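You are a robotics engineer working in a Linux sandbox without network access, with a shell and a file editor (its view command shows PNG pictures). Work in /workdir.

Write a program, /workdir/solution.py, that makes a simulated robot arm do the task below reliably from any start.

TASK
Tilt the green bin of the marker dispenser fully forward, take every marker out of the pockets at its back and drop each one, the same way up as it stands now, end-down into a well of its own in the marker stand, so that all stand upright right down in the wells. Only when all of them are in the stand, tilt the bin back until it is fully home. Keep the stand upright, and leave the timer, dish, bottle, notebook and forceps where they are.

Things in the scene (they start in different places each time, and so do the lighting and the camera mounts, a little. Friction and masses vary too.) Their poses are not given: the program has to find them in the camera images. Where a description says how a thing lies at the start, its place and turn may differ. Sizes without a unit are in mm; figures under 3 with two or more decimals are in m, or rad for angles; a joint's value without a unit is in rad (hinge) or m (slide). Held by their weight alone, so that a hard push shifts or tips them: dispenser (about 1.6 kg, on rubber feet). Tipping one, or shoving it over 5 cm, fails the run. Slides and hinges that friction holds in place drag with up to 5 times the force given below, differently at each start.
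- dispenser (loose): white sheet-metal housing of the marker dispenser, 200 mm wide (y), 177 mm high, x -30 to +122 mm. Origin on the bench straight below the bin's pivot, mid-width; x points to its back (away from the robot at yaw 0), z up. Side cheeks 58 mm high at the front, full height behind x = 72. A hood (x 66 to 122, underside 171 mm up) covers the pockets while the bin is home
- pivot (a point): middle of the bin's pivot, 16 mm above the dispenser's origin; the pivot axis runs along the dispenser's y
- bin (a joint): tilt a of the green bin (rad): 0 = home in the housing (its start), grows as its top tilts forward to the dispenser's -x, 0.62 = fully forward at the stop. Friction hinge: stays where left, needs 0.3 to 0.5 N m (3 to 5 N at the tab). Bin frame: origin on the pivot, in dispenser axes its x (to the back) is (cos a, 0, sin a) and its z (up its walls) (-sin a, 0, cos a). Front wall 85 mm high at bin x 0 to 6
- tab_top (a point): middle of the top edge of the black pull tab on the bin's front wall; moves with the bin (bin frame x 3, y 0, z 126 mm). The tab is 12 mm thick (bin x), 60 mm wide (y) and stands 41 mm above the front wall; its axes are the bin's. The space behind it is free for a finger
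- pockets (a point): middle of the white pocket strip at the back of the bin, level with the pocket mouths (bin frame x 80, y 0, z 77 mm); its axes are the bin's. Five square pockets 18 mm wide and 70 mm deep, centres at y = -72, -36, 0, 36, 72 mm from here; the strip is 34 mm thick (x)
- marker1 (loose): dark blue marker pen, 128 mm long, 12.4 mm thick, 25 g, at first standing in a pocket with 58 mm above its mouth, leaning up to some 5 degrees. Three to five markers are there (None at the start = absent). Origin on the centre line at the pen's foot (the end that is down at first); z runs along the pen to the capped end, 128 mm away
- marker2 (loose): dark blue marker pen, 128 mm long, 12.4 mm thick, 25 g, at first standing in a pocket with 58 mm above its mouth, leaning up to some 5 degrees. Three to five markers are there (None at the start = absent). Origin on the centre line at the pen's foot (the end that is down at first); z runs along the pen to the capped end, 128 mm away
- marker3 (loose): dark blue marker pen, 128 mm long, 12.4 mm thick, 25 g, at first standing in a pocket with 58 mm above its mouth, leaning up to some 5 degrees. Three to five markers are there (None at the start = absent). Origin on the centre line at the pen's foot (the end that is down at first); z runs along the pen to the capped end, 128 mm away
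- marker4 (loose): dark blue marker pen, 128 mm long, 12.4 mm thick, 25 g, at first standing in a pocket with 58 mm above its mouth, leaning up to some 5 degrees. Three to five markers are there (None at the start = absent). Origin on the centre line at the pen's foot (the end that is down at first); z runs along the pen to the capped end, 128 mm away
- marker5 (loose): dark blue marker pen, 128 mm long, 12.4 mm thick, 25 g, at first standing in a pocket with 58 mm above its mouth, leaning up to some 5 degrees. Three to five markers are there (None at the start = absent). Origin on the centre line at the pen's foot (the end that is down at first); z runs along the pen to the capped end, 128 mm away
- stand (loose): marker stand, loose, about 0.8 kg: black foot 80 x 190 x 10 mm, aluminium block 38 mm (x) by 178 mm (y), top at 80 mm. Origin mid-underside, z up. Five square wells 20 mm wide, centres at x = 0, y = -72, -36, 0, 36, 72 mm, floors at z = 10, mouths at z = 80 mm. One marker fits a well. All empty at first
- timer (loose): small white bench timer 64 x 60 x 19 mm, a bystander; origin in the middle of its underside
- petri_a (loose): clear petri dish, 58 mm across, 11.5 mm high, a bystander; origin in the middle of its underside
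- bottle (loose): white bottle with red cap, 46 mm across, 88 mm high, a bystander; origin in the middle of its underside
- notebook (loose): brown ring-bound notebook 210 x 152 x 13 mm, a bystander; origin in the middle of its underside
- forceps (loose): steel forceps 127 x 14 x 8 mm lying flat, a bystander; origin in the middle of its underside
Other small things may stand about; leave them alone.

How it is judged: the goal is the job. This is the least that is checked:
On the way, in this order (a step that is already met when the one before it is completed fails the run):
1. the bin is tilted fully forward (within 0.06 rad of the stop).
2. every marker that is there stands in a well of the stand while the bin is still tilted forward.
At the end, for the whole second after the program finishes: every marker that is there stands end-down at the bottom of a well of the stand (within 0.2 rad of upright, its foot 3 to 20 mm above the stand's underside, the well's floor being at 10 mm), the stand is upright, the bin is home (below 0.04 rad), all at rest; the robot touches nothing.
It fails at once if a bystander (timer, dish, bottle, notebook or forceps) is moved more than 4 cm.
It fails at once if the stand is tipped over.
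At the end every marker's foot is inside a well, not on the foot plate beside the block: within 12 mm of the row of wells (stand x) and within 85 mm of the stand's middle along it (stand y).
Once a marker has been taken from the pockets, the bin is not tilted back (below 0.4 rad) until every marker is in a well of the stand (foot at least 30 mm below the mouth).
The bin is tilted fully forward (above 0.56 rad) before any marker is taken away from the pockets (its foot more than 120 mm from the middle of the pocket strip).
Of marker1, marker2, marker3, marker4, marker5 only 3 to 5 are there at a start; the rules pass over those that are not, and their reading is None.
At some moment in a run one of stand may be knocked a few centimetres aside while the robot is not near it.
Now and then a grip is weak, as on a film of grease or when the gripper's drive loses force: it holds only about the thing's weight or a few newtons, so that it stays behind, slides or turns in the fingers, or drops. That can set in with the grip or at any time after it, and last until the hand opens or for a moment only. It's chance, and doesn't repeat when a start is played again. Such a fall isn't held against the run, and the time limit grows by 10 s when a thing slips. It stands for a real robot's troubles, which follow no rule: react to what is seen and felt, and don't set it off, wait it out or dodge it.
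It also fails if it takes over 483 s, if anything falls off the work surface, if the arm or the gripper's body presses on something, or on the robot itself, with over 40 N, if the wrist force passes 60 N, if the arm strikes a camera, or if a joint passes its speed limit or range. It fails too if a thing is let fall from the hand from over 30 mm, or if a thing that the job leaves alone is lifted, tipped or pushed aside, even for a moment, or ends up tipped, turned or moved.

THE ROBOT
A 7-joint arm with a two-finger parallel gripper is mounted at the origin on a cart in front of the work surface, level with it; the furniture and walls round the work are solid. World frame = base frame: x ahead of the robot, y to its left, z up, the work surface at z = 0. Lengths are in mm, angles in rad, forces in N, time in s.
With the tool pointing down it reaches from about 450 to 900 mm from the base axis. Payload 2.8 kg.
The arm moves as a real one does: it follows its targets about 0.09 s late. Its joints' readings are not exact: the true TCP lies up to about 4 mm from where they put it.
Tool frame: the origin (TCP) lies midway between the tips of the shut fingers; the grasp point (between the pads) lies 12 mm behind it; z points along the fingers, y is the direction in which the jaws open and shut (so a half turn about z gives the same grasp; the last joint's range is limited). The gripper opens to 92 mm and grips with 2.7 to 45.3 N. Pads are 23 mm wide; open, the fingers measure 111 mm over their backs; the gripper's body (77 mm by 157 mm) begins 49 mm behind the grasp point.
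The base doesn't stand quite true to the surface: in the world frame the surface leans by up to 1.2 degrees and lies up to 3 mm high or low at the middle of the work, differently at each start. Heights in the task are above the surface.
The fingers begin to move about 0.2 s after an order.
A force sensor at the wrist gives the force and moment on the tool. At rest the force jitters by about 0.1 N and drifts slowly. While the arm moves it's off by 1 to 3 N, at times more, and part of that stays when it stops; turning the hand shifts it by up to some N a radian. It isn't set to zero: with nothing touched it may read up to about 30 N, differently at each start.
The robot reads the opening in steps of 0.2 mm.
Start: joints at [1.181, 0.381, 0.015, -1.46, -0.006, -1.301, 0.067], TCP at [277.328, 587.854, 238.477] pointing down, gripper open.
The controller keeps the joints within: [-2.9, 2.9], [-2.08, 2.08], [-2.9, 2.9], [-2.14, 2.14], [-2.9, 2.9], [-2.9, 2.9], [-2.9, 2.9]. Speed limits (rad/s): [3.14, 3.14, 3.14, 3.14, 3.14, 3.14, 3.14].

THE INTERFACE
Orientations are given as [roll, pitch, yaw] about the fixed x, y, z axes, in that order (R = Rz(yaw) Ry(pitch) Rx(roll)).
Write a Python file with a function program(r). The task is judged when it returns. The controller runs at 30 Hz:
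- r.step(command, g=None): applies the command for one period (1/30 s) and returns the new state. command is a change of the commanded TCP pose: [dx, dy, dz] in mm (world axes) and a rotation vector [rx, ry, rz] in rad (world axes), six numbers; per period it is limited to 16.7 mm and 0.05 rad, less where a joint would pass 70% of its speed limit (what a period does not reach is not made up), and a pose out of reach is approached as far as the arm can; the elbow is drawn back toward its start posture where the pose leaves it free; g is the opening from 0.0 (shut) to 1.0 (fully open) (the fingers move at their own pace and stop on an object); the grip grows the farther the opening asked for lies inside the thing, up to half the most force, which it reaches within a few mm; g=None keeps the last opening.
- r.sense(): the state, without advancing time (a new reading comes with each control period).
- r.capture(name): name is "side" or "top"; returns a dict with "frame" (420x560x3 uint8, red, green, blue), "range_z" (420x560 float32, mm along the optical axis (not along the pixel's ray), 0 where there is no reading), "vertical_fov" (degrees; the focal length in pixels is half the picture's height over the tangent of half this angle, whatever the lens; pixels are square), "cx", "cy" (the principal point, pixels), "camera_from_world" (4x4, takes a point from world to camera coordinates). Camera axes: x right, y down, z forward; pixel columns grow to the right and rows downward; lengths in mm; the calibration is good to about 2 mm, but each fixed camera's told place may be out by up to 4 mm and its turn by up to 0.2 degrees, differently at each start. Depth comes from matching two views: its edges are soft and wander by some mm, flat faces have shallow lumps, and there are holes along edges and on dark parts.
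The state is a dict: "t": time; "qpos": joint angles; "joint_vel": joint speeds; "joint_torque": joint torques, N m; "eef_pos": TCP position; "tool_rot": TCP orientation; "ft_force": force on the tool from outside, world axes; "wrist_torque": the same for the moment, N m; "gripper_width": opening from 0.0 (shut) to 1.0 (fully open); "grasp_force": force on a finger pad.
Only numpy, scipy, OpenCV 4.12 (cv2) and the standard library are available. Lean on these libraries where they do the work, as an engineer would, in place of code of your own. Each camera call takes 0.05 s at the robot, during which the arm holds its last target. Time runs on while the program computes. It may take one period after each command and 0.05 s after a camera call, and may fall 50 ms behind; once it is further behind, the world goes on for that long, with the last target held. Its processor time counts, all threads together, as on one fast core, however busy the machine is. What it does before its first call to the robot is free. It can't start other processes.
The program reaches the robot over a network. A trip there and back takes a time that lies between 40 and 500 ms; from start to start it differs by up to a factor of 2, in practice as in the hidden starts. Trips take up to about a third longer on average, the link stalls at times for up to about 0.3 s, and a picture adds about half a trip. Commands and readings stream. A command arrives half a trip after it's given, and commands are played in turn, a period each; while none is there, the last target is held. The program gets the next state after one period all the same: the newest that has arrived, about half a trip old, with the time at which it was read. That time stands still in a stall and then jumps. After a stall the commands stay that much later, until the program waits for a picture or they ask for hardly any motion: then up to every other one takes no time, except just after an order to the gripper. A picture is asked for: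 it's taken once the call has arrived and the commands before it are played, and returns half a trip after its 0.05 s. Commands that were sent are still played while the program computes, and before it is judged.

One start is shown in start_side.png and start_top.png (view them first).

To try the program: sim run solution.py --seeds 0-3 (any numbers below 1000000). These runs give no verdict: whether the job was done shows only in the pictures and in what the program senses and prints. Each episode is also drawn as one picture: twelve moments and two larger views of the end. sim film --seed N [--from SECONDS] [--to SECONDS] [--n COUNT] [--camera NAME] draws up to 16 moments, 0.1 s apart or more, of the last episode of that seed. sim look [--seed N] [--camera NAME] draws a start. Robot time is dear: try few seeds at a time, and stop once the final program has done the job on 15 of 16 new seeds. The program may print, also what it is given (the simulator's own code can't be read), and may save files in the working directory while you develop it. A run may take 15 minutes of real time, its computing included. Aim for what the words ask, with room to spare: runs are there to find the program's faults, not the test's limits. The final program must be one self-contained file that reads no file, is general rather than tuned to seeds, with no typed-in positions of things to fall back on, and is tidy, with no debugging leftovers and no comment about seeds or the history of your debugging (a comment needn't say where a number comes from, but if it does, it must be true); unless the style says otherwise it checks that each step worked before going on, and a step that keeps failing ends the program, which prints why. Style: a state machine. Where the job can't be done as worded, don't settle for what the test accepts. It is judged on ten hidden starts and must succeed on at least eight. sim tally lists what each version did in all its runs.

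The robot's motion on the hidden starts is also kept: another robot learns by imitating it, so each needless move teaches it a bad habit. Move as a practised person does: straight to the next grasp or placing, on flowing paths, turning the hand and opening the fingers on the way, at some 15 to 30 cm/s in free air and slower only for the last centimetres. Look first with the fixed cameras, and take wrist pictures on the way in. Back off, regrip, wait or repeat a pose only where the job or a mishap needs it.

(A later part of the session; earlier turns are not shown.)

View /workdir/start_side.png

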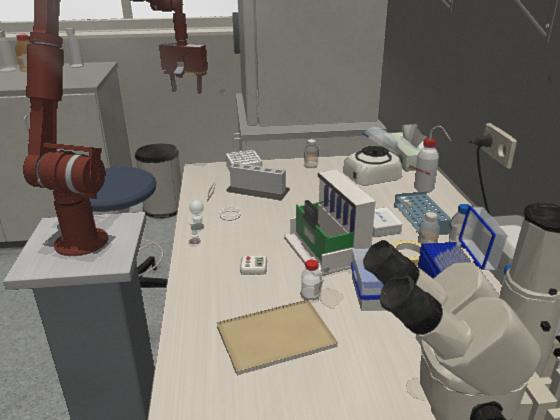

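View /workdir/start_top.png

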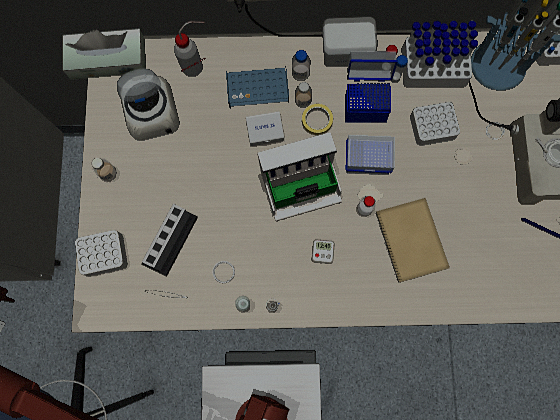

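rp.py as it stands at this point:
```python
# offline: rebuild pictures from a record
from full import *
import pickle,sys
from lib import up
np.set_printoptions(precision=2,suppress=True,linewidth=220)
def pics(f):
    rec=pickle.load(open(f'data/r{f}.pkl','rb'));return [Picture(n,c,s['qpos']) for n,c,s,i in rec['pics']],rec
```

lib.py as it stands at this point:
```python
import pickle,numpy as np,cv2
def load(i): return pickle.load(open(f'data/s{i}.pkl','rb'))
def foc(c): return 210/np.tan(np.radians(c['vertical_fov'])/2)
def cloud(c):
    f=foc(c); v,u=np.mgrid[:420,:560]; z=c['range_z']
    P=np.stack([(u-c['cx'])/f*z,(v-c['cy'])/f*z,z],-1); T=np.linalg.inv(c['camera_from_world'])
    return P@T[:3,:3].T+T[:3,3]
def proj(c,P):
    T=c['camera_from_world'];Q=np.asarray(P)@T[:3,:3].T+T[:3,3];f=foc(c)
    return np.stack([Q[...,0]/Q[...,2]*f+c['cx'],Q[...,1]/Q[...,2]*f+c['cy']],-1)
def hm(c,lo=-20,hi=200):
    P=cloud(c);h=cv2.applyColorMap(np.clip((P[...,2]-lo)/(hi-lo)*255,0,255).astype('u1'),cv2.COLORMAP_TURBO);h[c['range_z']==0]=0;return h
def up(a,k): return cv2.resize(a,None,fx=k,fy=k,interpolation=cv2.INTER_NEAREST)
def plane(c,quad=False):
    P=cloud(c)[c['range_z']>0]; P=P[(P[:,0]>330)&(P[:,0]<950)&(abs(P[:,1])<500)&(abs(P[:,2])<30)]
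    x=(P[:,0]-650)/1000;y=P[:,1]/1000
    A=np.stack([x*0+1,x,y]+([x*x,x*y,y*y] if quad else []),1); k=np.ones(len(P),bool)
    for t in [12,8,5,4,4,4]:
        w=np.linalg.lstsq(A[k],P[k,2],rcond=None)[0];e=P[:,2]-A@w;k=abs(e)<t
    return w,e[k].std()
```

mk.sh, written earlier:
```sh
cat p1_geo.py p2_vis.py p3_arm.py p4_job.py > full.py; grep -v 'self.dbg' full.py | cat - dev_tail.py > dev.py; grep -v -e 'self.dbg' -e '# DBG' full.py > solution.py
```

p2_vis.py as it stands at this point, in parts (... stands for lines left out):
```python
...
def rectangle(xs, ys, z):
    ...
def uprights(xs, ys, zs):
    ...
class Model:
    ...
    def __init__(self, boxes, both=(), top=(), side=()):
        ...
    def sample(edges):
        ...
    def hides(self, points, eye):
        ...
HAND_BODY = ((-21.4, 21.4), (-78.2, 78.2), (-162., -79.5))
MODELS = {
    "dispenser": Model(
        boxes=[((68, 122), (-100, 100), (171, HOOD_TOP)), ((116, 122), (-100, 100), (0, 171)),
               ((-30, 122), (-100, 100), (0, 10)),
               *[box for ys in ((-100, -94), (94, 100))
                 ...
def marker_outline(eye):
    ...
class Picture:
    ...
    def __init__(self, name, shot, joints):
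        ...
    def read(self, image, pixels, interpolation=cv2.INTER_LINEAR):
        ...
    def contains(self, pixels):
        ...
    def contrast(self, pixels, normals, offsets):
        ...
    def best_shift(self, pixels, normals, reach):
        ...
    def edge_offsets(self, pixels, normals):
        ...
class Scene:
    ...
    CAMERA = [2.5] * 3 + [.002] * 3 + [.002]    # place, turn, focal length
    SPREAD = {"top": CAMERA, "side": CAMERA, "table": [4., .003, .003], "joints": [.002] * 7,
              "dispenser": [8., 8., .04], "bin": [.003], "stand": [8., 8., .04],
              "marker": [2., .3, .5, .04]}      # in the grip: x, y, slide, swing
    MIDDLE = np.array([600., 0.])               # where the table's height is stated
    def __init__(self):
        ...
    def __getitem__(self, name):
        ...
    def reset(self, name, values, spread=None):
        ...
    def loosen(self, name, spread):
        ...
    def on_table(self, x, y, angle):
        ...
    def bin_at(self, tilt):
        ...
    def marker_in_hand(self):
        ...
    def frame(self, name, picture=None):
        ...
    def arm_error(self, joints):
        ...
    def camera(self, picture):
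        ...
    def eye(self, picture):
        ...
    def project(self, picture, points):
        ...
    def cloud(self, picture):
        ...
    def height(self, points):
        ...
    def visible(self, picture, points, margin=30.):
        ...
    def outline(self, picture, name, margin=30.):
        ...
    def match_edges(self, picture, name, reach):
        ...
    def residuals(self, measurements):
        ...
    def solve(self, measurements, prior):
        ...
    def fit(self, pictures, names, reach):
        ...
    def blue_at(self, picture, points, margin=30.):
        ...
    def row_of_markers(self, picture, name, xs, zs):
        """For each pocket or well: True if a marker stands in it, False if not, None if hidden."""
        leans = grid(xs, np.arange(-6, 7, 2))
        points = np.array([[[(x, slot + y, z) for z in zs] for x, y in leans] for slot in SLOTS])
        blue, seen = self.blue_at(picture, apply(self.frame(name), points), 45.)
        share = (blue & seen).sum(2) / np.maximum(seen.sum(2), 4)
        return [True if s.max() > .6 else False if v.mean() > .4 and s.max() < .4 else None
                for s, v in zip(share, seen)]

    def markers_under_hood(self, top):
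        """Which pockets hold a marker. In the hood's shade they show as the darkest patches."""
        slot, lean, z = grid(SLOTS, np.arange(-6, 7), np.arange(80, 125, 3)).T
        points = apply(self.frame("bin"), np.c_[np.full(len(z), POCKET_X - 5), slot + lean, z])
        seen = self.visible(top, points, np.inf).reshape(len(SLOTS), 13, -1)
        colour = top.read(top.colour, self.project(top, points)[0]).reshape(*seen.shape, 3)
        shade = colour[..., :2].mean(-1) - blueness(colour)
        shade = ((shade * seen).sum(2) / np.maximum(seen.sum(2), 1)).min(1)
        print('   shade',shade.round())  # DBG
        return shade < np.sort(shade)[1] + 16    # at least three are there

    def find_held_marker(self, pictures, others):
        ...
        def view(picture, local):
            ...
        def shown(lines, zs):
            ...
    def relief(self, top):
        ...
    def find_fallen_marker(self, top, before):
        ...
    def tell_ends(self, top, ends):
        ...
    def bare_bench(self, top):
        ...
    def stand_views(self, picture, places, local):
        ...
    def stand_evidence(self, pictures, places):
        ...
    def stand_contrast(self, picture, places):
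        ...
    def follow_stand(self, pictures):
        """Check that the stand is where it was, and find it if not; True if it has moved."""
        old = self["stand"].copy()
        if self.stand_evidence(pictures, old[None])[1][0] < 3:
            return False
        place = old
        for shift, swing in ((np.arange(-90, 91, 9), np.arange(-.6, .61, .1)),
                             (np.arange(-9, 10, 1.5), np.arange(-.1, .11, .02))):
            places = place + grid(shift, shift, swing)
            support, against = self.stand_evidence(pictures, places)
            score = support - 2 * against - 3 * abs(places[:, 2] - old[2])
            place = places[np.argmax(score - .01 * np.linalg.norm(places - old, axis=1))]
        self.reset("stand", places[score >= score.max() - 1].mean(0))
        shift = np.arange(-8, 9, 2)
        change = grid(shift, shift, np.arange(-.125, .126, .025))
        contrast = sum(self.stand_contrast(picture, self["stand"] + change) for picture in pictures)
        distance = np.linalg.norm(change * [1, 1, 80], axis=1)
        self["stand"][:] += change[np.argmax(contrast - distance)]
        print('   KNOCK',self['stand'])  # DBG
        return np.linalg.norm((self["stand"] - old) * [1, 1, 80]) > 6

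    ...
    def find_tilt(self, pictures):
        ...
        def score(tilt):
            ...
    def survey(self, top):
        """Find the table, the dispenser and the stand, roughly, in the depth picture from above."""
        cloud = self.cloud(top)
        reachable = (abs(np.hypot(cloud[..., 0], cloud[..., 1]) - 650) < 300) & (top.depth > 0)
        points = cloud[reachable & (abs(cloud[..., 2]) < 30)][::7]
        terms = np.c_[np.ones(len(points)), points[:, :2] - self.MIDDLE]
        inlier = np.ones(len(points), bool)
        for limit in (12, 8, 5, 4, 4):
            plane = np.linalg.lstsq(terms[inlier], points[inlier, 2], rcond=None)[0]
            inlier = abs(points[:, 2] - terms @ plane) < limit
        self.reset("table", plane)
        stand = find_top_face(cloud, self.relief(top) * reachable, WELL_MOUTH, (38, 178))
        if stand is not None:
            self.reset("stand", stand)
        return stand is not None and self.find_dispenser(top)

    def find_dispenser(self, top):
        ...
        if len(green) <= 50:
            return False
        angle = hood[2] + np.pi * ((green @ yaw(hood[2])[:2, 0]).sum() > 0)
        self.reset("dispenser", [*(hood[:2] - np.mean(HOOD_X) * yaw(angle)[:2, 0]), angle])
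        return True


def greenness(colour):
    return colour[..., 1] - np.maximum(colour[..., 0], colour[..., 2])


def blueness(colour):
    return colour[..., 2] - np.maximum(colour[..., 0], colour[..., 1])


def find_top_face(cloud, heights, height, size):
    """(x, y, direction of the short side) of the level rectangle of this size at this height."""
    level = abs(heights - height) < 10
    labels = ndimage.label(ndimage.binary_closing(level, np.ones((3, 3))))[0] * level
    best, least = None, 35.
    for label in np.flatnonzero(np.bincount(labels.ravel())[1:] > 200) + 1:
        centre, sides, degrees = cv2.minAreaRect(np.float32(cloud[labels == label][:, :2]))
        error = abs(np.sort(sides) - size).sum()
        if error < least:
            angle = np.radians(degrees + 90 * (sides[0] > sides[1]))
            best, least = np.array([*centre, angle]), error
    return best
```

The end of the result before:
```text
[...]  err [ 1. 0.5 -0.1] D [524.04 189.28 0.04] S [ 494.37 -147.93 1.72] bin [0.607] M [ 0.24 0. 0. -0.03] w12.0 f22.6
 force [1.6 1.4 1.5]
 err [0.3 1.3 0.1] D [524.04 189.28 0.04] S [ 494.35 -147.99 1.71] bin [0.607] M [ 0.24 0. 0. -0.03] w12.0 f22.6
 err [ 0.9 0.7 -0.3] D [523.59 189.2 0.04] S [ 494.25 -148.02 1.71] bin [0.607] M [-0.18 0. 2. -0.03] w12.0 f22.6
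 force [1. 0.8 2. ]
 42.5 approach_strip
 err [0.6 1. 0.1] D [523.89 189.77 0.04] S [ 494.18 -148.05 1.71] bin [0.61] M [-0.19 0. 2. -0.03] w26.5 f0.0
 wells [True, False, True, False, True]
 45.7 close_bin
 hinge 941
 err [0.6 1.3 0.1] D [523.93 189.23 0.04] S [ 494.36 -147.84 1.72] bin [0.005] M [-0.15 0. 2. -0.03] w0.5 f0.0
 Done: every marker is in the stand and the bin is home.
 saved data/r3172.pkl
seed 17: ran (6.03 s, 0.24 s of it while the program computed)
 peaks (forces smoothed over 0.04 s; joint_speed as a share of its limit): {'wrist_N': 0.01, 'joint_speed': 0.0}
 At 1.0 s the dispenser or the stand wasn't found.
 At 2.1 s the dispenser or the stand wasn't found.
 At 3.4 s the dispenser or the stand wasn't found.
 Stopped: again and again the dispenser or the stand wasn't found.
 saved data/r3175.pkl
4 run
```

```bash
cd /workdir && ls -t pics | head -4; python3 -c "
from rp import *
P,rec=pics(3175);cv2.imwrite('pics/a.png',up(P[1].colour[...,::-1].astype('uint8'),2))
P,rec=pics(3173);print([(i,p[0],round(p[2]['t'],1)) for i,p in enumerate(rec['pics'])])
"
```

View /workdir/pics/a.png

```text
film_45_16.png
film_45_15.png
film_45_14.png
part_5_13.png
[(0, 'side', 0.5), (1, 'top', 1.1), (2, 'side', 5.0), (3, 'top', 5.6), (4, 'side', 13.1), (5, 'top', 13.7), (6, 'top', 15.9), (7, 'side', 18.8), (8, 'top', 19.4), (9, 'side', 22.5), (10, 'top', 26.3), (11, 'side', 29.7), (12, 'top', 30.3), (13, 'side', 33.4), (14, 'top', 37.4), (15, 'side', 40.9), (16, 'top', 41.6), (17, 'side', 44.7), (18, 'side', 47.9), (19, 'top', 48.6), (20, 'top', 50.3), (21, 'top', 54.6)]
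```

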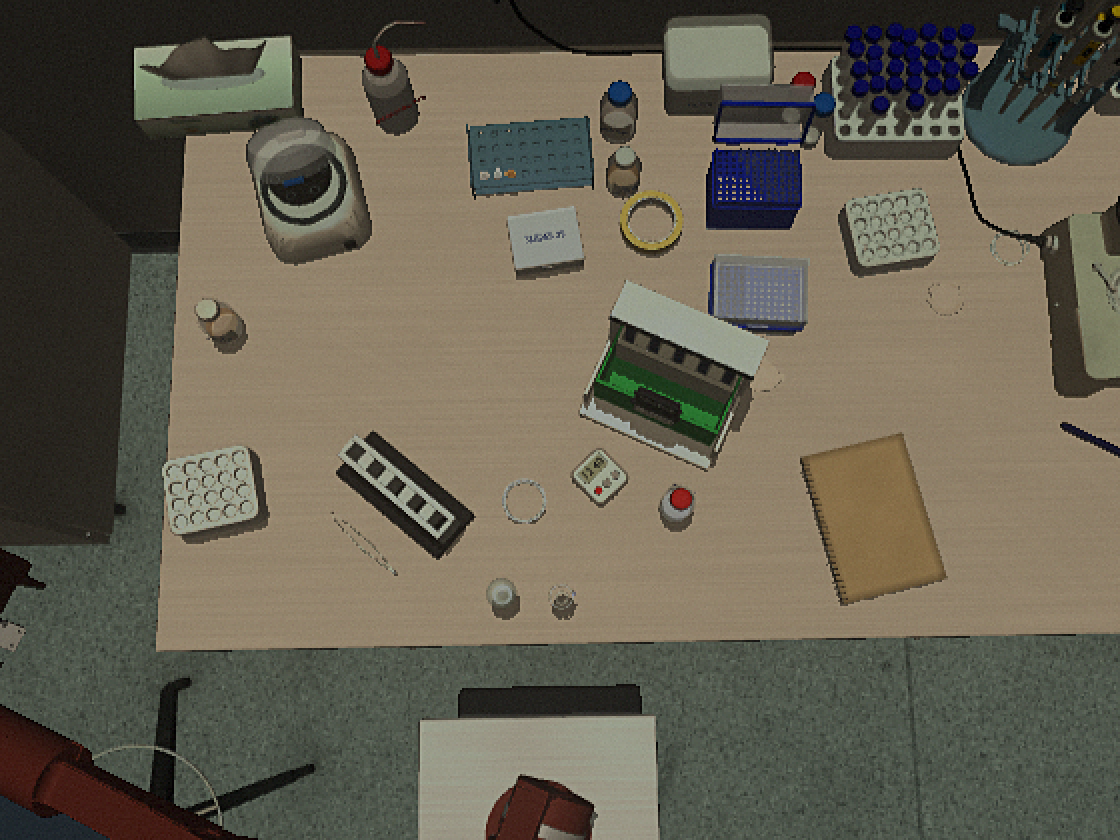

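```bash
cd /workdir && cat > t17.py <<'E'
from rp import *
P,rec=pics(3175)
for top in P[1::2][:2]:
    sc=Scene();print(sc.survey(top),sc['stand'],sc['dispenser'],sc['table'])
    cloud,h=sc.cloud(top),sc.relief(top)
    for H in (80,177):
        level=abs(h-H)<10
        labels = ndimage.label(ndimage.binary_closing(level, np.ones((3, 3))))[0] * level
        for label in np.flatnonzero(np.bincount(labels.ravel())[1:] > 80) + 1:
            c,s,d=cv2.minAreaRect(np.float32(cloud[labels == label][:, :2]));print(H,(labels==label).sum(),np.round(c),np.round(s))
cv2.imwrite('pics/a.png',up(cv2.applyColorMap(np.uint8(np.clip(h*1.3,0,255)),cv2.COLORMAP_JET)*(top.depth>0)[...,None].astype('uint8'),2))
E
python3 t17.py
```

View /workdir/pics/a.png

View /workdir/pics/film_45_15.png

```text
False [0. 0. 0.] [0. 0. 0.] [3.7  0.   0.02]
80 188 [1136. -591.] [ 10. 147.]
80 146 [1135. -390.] [ 17. 101.]
80 233 [1132.  -79.] [ 32. 163.]
80 982 [1130.  387.] [750.  24.]
80 131 [1007. -459.] [121.  37.]
80 223 [1065.  468.] [ 25. 172.]
80 90 [1002.  191.] [32. 57.]
80 116 [ 994. -130.] [44. 45.]
80 96 [ 909. -134.] [39. 37.]
80 768 [ 879. -320.] [128.  93.]
80 486 [862. 312.] [ 80. 126.]
80 1628 [ 696. -774.] [ 68. 246.]
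80 1443 [ 712. -314.] [130. 108.]
80 95 [694. 437.] [34. 39.]
80 503 [ 584. -183.] [199.  92.]
80 233 [479. 213.] [88. 35.]
80 237 [423. 146.] [91. 35.]
80 122 [ 425. -193.] [30. 32.]
80 111 [306.  42.] [27. 30.]
177 188 [1025. -677.] [52. 92.]
177 184 [ 989. -742.] [71. 61.]
177 420 [ 953. -325.] [ 36. 120.]
177 228 [885. 317.] [38. 62.]
177 1443 [ 630. -206.] [194.  56.]
False [0. 0. 0.] [0. 0. 0.] [3.62 0.   0.02]
80 371 [1135. -482.] [ 16. 294.]
80 233 [1128.   68.] [160.  30.]
80 249 [1127. -119.] [194.  29.]
80 530 [1130.  375.] [422.  31.]
80 223 [1136.  680.] [ 13. 168.]
80 125 [1012. -462.] [133.  40.]
80 196 [1059.  474.] [159.  24.]
80 86 [1000.  188.] [32. 61.]
80 95 [ 990. -129.] [43. 38.]
80 625 [869. 307.] [101. 137.]
80 731 [ 880. -321.] [125.  95.]
80 1660 [ 695. -773.] [ 66. 248.]
80 1446 [ 715. -315.] [128. 102.]
80 106 [696. 440.] [42. 37.]
80 505 [ 585. -184.] [197.  91.]
80 189 [474. 207.] [68. 35.]
80 136 [ 424. -195.] [32. 32.]
80 107 [408. 134.] [46. 33.]
80 106 [304.  43.] [28. 27.]
177 85 [1041. -690.] [21. 64.]
177 169 [ 988. -742.] [87. 59.]
177 416 [ 953. -325.] [121.  35.]
177 229 [887. 317.] [54. 43.]
177 1459 [ 629. -205.] [195.  57.]
```

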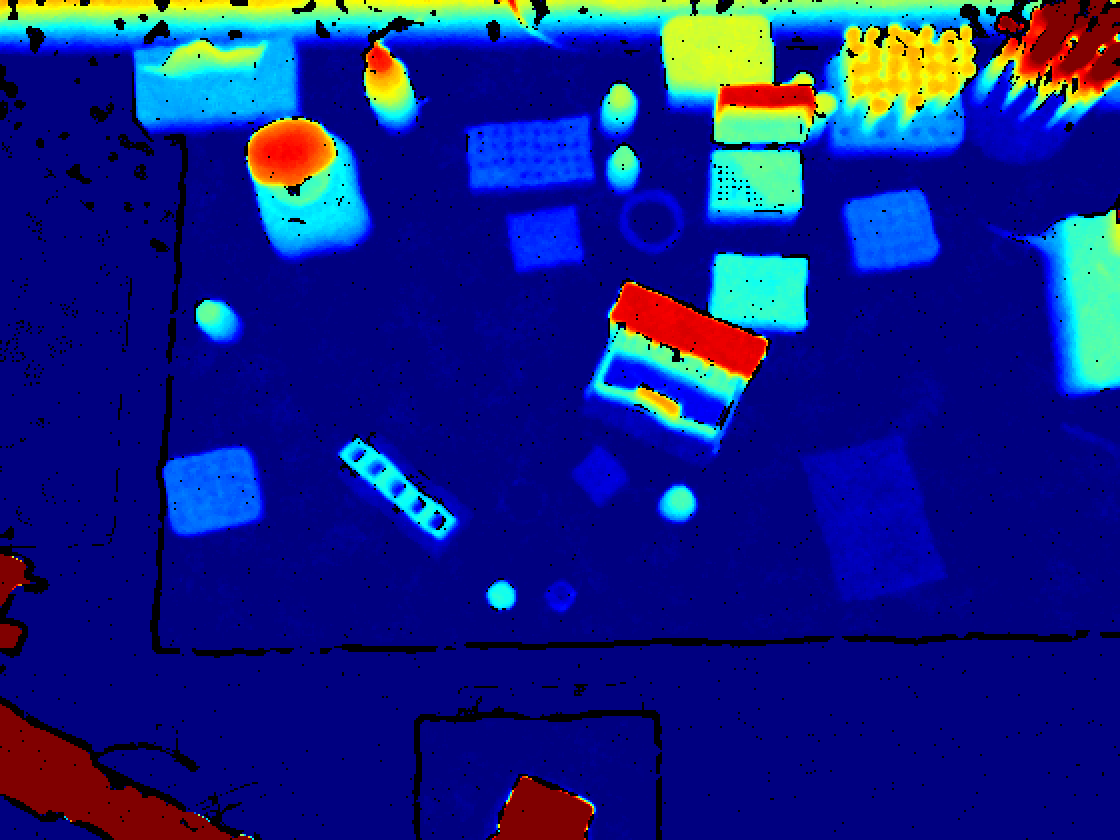

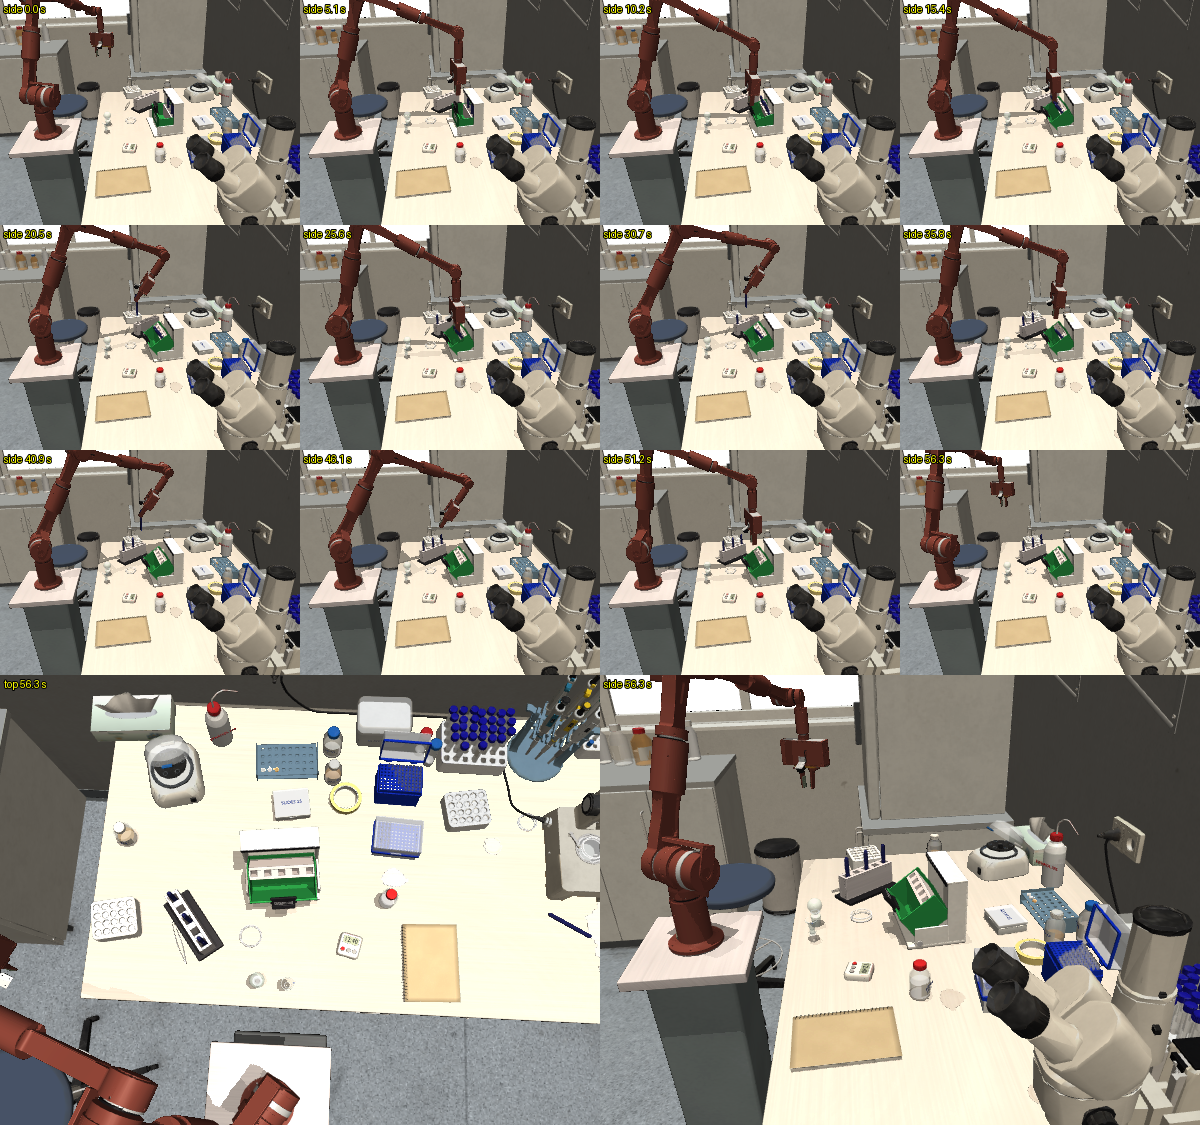

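```bash
cd /workdir && cat t14.py; cat > cap2.py <<'E'
import pickle,os
def program(r):
    rec={'pics':[],'log':[]}
    for n in ('side','top'):
        c=r.capture(n);rec['pics'].append((n,c,dict(r.sense()),0))
    nm='data/s%d.pkl'%os.getpid();pickle.dump(rec,open(nm,'wb'));print('saved',nm)
E
sim run cap2.py --seeds 100-123 | grep -e seed -e saved | paste - - | cut -c1-100 | head -30
cat > t18.py <<'E'
from rp import *
ims=[]
for f,ks in ((3173,(18,19,21)),(3174,(7,8))):
    P,rec=pics(f)
    for k in ks:
        p=P[k];sc=Scene();c=np.array([455,231,100.]) if f==3173 else rec['pics'][k][2]['eef_pos']-[0,0,50]
        u,v=sc.project(p,c)[0].astype(int);a=p.colour[v-45:v+45,u-45:u+45,::-1].astype('uint8');b=a.copy();b[p.blue[v-45:v+45,u-45:u+45]]=(0,255,255)
        print(np.median(p.colour[::4, ::4].reshape(-1, 3), axis=0))
        ims.append(np.vstack([up(a,4),up(b,4)]))
cv2.imwrite('pics/a.png',np.hstack(ims))
E
python3 t18.py
```

View /workdir/pics/a.png

```text
from rp import *
import glob
from lib import load
S=[[Picture(n,load(i)[n][0],load(i)['s']['qpos']) for n in('side','top')] for i in range(8)]+[pics(f)[0][:2] for f in(2400,2590,2458,2607,2608)]
for P in S:
    sc=Scene();ok=sc.survey(P[1]);print(ok,sc['dispenser'],sc['stand'],end=' ')
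    if ok: sc.fit(P,['dispenser','stand'],5);print(sc['dispenser'],sc['stand'],end='');sc.markers_under_hood(P[1])
    else: print()
seed 100: ran (2.7 s)	    saved data/s3315.pkl
seed 101: ran (2.2 s)	    saved data/s3317.pkl
seed 102: ran (2.29 s)	    saved data/s3316.pkl
seed 103: ran (2.73 s)	    saved data/s3318.pkl
seed 104: ran (2.35 s)	    saved data/s3347.pkl
seed 105: ran (2.17 s)	    saved data/s3350.pkl
seed 106: ran (2.74 s)	    saved data/s3353.pkl
seed 107: ran (2.65 s)	    saved data/s3356.pkl
seed 108: ran (2.15 s)	    saved data/s3379.pkl
seed 109: ran (2.49 s)	    saved data/s3382.pkl
seed 110: ran (2.23 s)	    saved data/s3385.pkl
seed 111: ran (2.16 s)	    saved data/s3388.pkl
seed 112: ran (2.43 s)	    saved data/s3411.pkl
seed 113: ran (2.35 s)	    saved data/s3414.pkl
seed 114: ran (2.44 s)	    saved data/s3417.pkl
seed 115: ran (2.18 s)	    saved data/s3420.pkl
seed 116: ran (2.54 s)	    saved data/s3443.pkl
seed 117: ran (2.67 s)	    saved data/s3446.pkl
seed 118: ran (2.38 s)	    saved data/s3449.pkl
seed 119: ran (2.1 s)	    saved data/s3452.pkl
seed 120: ran (2.69 s)	    saved data/s3475.pkl
seed 121: ran (2.47 s)	    saved data/s3478.pkl
seed 122: ran (2.73 s)	    saved data/s3481.pkl
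seed 123: ran (2.28 s)	    saved data/s3484.pkl
[119. 115. 104.]
[103. 107. 109.]
[113. 111. 106.]
[127. 119. 108.]
[127. 126. 117.]
```

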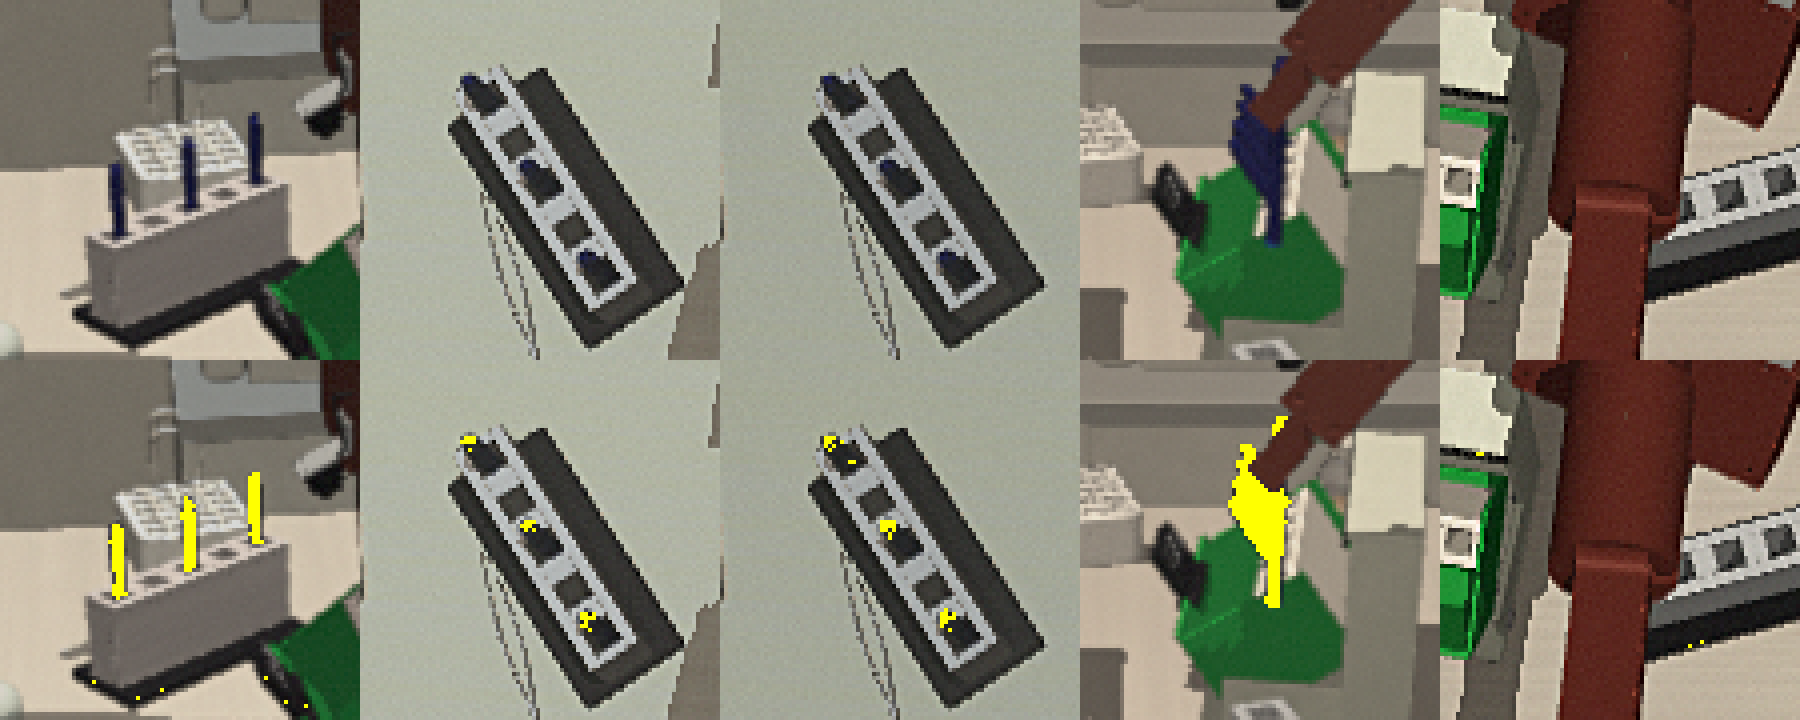

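```bash
cd /workdir && cat > t19.py <<'E'
from rp import *
import glob,os,io,contextlib
np.set_printoptions(precision=0)
fs=sorted(glob.glob('data/r*.pkl'),key=os.path.getmtime)[-32:]
for f in fs:
    P,rec=pics(f[6:-4])
    if len(P)<16: continue
    sc=Scene();sc.survey(P[1]);sc.fit(P[:2],['dispenser','stand'],5)
    with contextlib.redirect_stdout(io.StringIO()):
      last=None
      for i in range(2,len(P)-1):
        if P[i].name=='side' and P[i+1].name=='top' and rec['pics'][i+1][2]['t']-rec['pics'][i][2]['t']<1.1:
            sc.follow_stand(P[i:i+2]);sc.loosen('stand',[1,1,.007]);sc.fit(P[i:i+2],['stand'],3)
            if i>6 and rec['pics'][i][2]['gripper_width']*92>20: last=i
    if last is None: continue
    top=P[last+1];h=sc.relief(top)
    pts=np.array([grid(range(-6,7,2),range(-6,7,2),[125,135])+[0,y,0] for y in SLOTS]);W=apply(sc.frame('stand'),pts)
    px=sc.project(top,W)[0];H=top.read(np.float32(h),px,cv2.INTER_NEAREST);b,seen=sc.blue_at(top,W,45)
    print(f,H.max(1),np.percentile(H,75,axis=1),'blue',b.sum(1),'seen',seen.sum(1),''.join('?' if x is None else 'X' if x else '.' for x in sc.row_of_markers(top,'stand',[-5,0,5],np.arange(90,135,4))))
E
python3 t19.py
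```

```text
data/r1706.pkl [341. 560. 581. 592. 590.] [334. 551. 578. 591. 587.] blue [0 0 0 0 0] seen [0 0 0 0 0] ?????
data/r2167.pkl [ 2.  6. 39. 28. 28.] [1. 1. 7. 5. 2.] blue [0 0 0 0 0] seen [98 98 98 98 98] .....
data/r2166.pkl [128.  77. 127.  79. 124.] [115.  72. 115.  74. 113.] blue [58  0 43  0 47] seen [98 98 98 98 98] X.X.X
data/r2400.pkl [121.  80. 126.  81. 114.] [114.  77. 117.  79.  81.] blue [52  1 45  0 49] seen [98 98 98 98 98] X.X.X
data/r2397.pkl [ 78.  80. 555. 569. 570.] [ 74.  76.  76. 565. 566.] blue [0 0 0 0 0] seen [93 90 75  5  8] ...??
data/r2458.pkl [3. 4. 3. 3. 5.] [1. 1. 1. 2. 1.] blue [0 0 0 0 0] seen [98 98 98 98 98] .....
data/r2772.pkl [124.  76. 128.  75. 129.] [114.  71. 118.  74. 116.] blue [45  0 37  0 46] seen [98 98 98 98 98] X.X.X
data/r2771.pkl [ 89.  86. 127. 126.  92.] [ 63.  -0. 113. 121.  -0.] blue [60 68 60 70 53] seen [98 98 98 98 98] XXXXX
data/r2770.pkl [128. 128. 125. 124. 129.] [118. 117. 111. 107. 120.] blue [52 55 55 48 52] seen [98 98 98 98 98] XXXXX
data/r2842.pkl [ 74.  77. 123.  77. 126.] [ 72.  74. 102.  74. 115.] blue [ 0  0 51  0 49] seen [98 98 98 98 98] ..X.X
data/r2841.pkl [124. 130. 110. 126. 120.] [115. 119.  77. 101.  96.] blue [49 65 60 49 38] seen [98 98 98 98 98] XXXXX
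data/r2843.pkl [117. 123.  81. 124. 128.] [ 10. 117.  79. 115. 121.] blue [46 45  0 33 58] seen [98 98 98 98 98] XX.XX
data/r3172.pkl [124.  80. 117.  80. 121.] [111.  77.  78.  76. 105.] blue [50  0 61  0 63] seen [98 98 98 98 98] X.X.X
data/r3173.pkl [121.  78. 126.  82. 126.] [118.  77. 114.  79. 118.] blue [25  0 22  0 32] seen [98 98 98 98 98] ?...?
data/r3174.pkl [123. 125. 125. 126. 128.] [116.  99. 117. 115. 121.] blue [68 71 73 76 67] seen [98 98 98 98 98] XXXXX
```

```bash
cd /workdir && cat > ed.py <<'E'
def edit(f,pairs):
    s=open(f).read()
    for a,b in pairs:
        if isinstance(a,tuple):
            i=s.index(a[0]);j=s.index(a[1],i) if a[1] else len(s);s=s[:i]+b+s[j:]
        else:
            assert s.count(a)==1,a
            s=s.replace(a,b)
    open(f,'w').write(s)
E
python3 - <<'E'
from ed import edit
edit('p2_vis.py',[
(("        blue, seen = self.blue_at(picture, apply(self.frame(name), points), 45.)","    def markers_under_hood"),
'''        points = apply(self.frame(name), points)
        blue, seen = self.blue_at(picture, points, 45.)
        pixels, depth = self.project(picture, points)
        solid = abs(picture.read(picture.depth, pixels, cv2.INTER_NEAREST) - depth) < 20
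        blue_shaft = ((blue & seen).sum(2) / np.maximum(seen.sum(2), 4)).max(1) > .6
        # In light from overhead only the cap shows blue, and then the depth has to agree.
        blue_cap, solid_cap = ((sign & seen)[..., -3:].mean((1, 2)) > .06 for sign in (blue, solid))
        full = blue_shaft | (blue_cap & solid_cap)
        empty = (seen[..., -3:].mean((1, 2)) > .4) & ~(blue_cap | solid_cap)
        return [True if is_full else False if is_empty else None
                for is_full, is_empty in zip(full, empty)]

'''),
("np.arange(-90, 91, 9)","np.arange(-117, 118, 9)"),
(("        stand = find_top_face(cloud, self.relief(top) * reachable","def greenness"),
'''        if not self.find_dispenser(top):
            return False
        outside = (abs(apply(np.linalg.inv(self.frame("dispenser")), cloud)[..., :2] - [46, 0])
                   > [76, 100]).any(-1)
        stand = self.find_top_face(top, reachable & outside, WELL_MOUTH, (38, 178))
        if stand is not None:
            self.reset("stand", stand)
        return stand is not None

    def find_dispenser(self, top):
        """Place the dispenser roughly, by its hood; the green bin shows which side is the front."""
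        cloud = self.cloud(top)
        hood = self.find_top_face(top, within_reach(cloud), HOOD_TOP, (HOOD_X[1] - HOOD_X[0], 200))
        if hood is None:
            return False
        green = (greenness(top.colour) > 20) & (abs(self.relief(top) - 80) < 70)
        green = cloud[green][:, :2] - hood[:2]
        green = green[np.linalg.norm(green, axis=1) < 160]
        if len(green) <= 50:
            return False
        angle = hood[2] + np.pi * ((green @ yaw(hood[2])[:2, 0]).sum() > 0)
        self.reset("dispenser", [*(hood[:2] - np.mean(HOOD_X) * yaw(angle)[:2, 0]), angle])
        return True

    def find_top_face(self, top, region, height, size):
        """(x, y, direction of the short side) of the level rectangle of this size at this height.
        A template finds it in a map of that level, and the cells it covers place it more closely."""
        def beyond(offsets, angle):
            return (abs(offsets @ yaw(angle)[:2, :2]) - np.divide(size, 2)).max(-1)

        cell = 4.
        xs, ys = np.arange(200, 1000, cell), np.arange(-800, 800, cell)
        cells = grid(xs, ys, [height]).reshape(len(xs), len(ys), 3)
        cells[..., 2] += height - self.height(cells)
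        level = np.float32(region & (abs(self.relief(top) - height) < 15))
        level = top.read(level, self.project(top, cells)[0])
        span = np.arange(-30, 31) * cell
        offsets = grid(span, span).reshape(len(span), len(span), 2)
        matches = []
        for angle in np.arange(0, np.pi, .1):
            inside, ring = beyond(offsets, angle) < 0, abs(beyond(offsets, angle) - 14) < 6
            score = cv2.filter2D(level, -1, inside / inside.sum() - 2 * ring / ring.sum())
            matches.append((score.max(), angle, score.argmax()))
        score, angle, index = max(matches)
        print('   face %.2f'%score,end='')  # DBG
        if score < .3:
            return None
        places = cells.reshape(-1, 3)[:, :2]
        face = places[(level.ravel() > .5) & (beyond(places - places[index], angle) < 10)]
        centre, sides, degrees = cv2.minAreaRect(np.float32(face))
        return np.array([*centre, np.radians(degrees + 90 * (sides[0] > sides[1]))])


def within_reach(points):
    return abs(np.hypot(points[..., 0], points[..., 1]) - 650) < 300


'''),
("(abs(np.hypot(cloud[..., 0], cloud[..., 1]) - 650) < 300) & (top.depth > 0)","within_reach(cloud) & (top.depth > 0)"),
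(("\n\ndef find_top_face(cloud",None),"\n\n"),
])
E
sh mk.sh; cat > t14.py <<'E'
from rp import *
import glob,time
from lib import load
def sp(f):
    rec=pickle.load(open(f,'rb'));return [Picture(n,c,s['qpos']) for n,c,s,i in rec['pics']]
S=[[Picture(n,load(i)[n][0],load(i)['s']['qpos']) for n in('side','top')] for i in range(8)]+[pics(f)[0][:2] for f in(2400,2590,2458,2607,2608,2772,3172,3173,3174,3175)]+[sp(f) for f in sorted(glob.glob('data/s3*.pkl'))]
cv2.setNumThreads(1);ims=[];ims2=[]
for k,P in enumerate(S):
    t=time.process_time();sc=Scene();ok=sc.survey(P[1]);print(' ',k,ok,'%.2fs'%(time.process_time()-t),end=' ')
    if ok:
        a=np.r_[sc['dispenser'],sc['stand']];r=sc.fit(P,['dispenser','stand'],5);b=np.r_[sc['dispenser'],sc['stand']];print(len(r),b.round(1),b-a,end='');full=sc.markers_under_hood(P[1])
        for nm,c,L in(('bin',[60,0,80],ims),('stand',[0,0,80],ims2)):
            u,v=sc.project(P[1],apply(sc.frame(nm),c))[0].astype(int);im=P[1].colour[v-42:v+42,u-50:u+50,::-1]
            im=up(np.uint8(255*(im/255)**.6),3).copy()
            for m in sc.dbg:
                if m[0] is P[1]:
                    for p in m[4]: cv2.circle(im,tuple(int(x) for x in (p+.5-[u-50,v-42])*3),0,(0,0,255),-1)
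            cv2.putText(im,'%d '%k+''.join('X' if f else '-' for f in full[::-1]),(3,20),0,.7,(0,255,255),2);L.append(im)
    else: print()
for n,L in(('a',ims),('b',ims2)):
    while len(L)%6: L.append(L[0]*0)
    cv2.imwrite(f'pics/{n}.png',np.vstack([np.hstack(L[i:i+6]) for i in range(0,len(L),6)]))
E
python3 t14.py; python3 t19.py | awk '{print $1,$NF}'
```

```text
face ?????
face .....
face X.X.X
face X.X.X
face ...??
face .....
face X.X.X
face XXXXX
face XXXXX
face ..X.X
face XXXXX
face XX.XX
face X.X.X
face X.X.X
face XXXXX
Traceback (most recent call last):
  File "/workdir/t14.py", line 6, in <module>
    S=[[Picture(n,load(i)[n][0],load(i)['s']['qpos']) for n in('side','top')] for i in range(8)]+[pics(f)[0][:2] for f in(2400,2590,2458,2607,2608,2772,3172,3173,3174,3175)]+[sp(f) for f in sorted(glob.glob('data/s3*.pkl'))]
                                                                                                                                                                               ~~^^^
  File "/workdir/t14.py", line 5, in sp
    rec=pickle.load(open(f,'rb'));return [Picture(n,c,s['qpos']) for n,c,s,i in rec['pics']]
                                                                                ~~~^^^^^^^^
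KeyError: 'pics'
```

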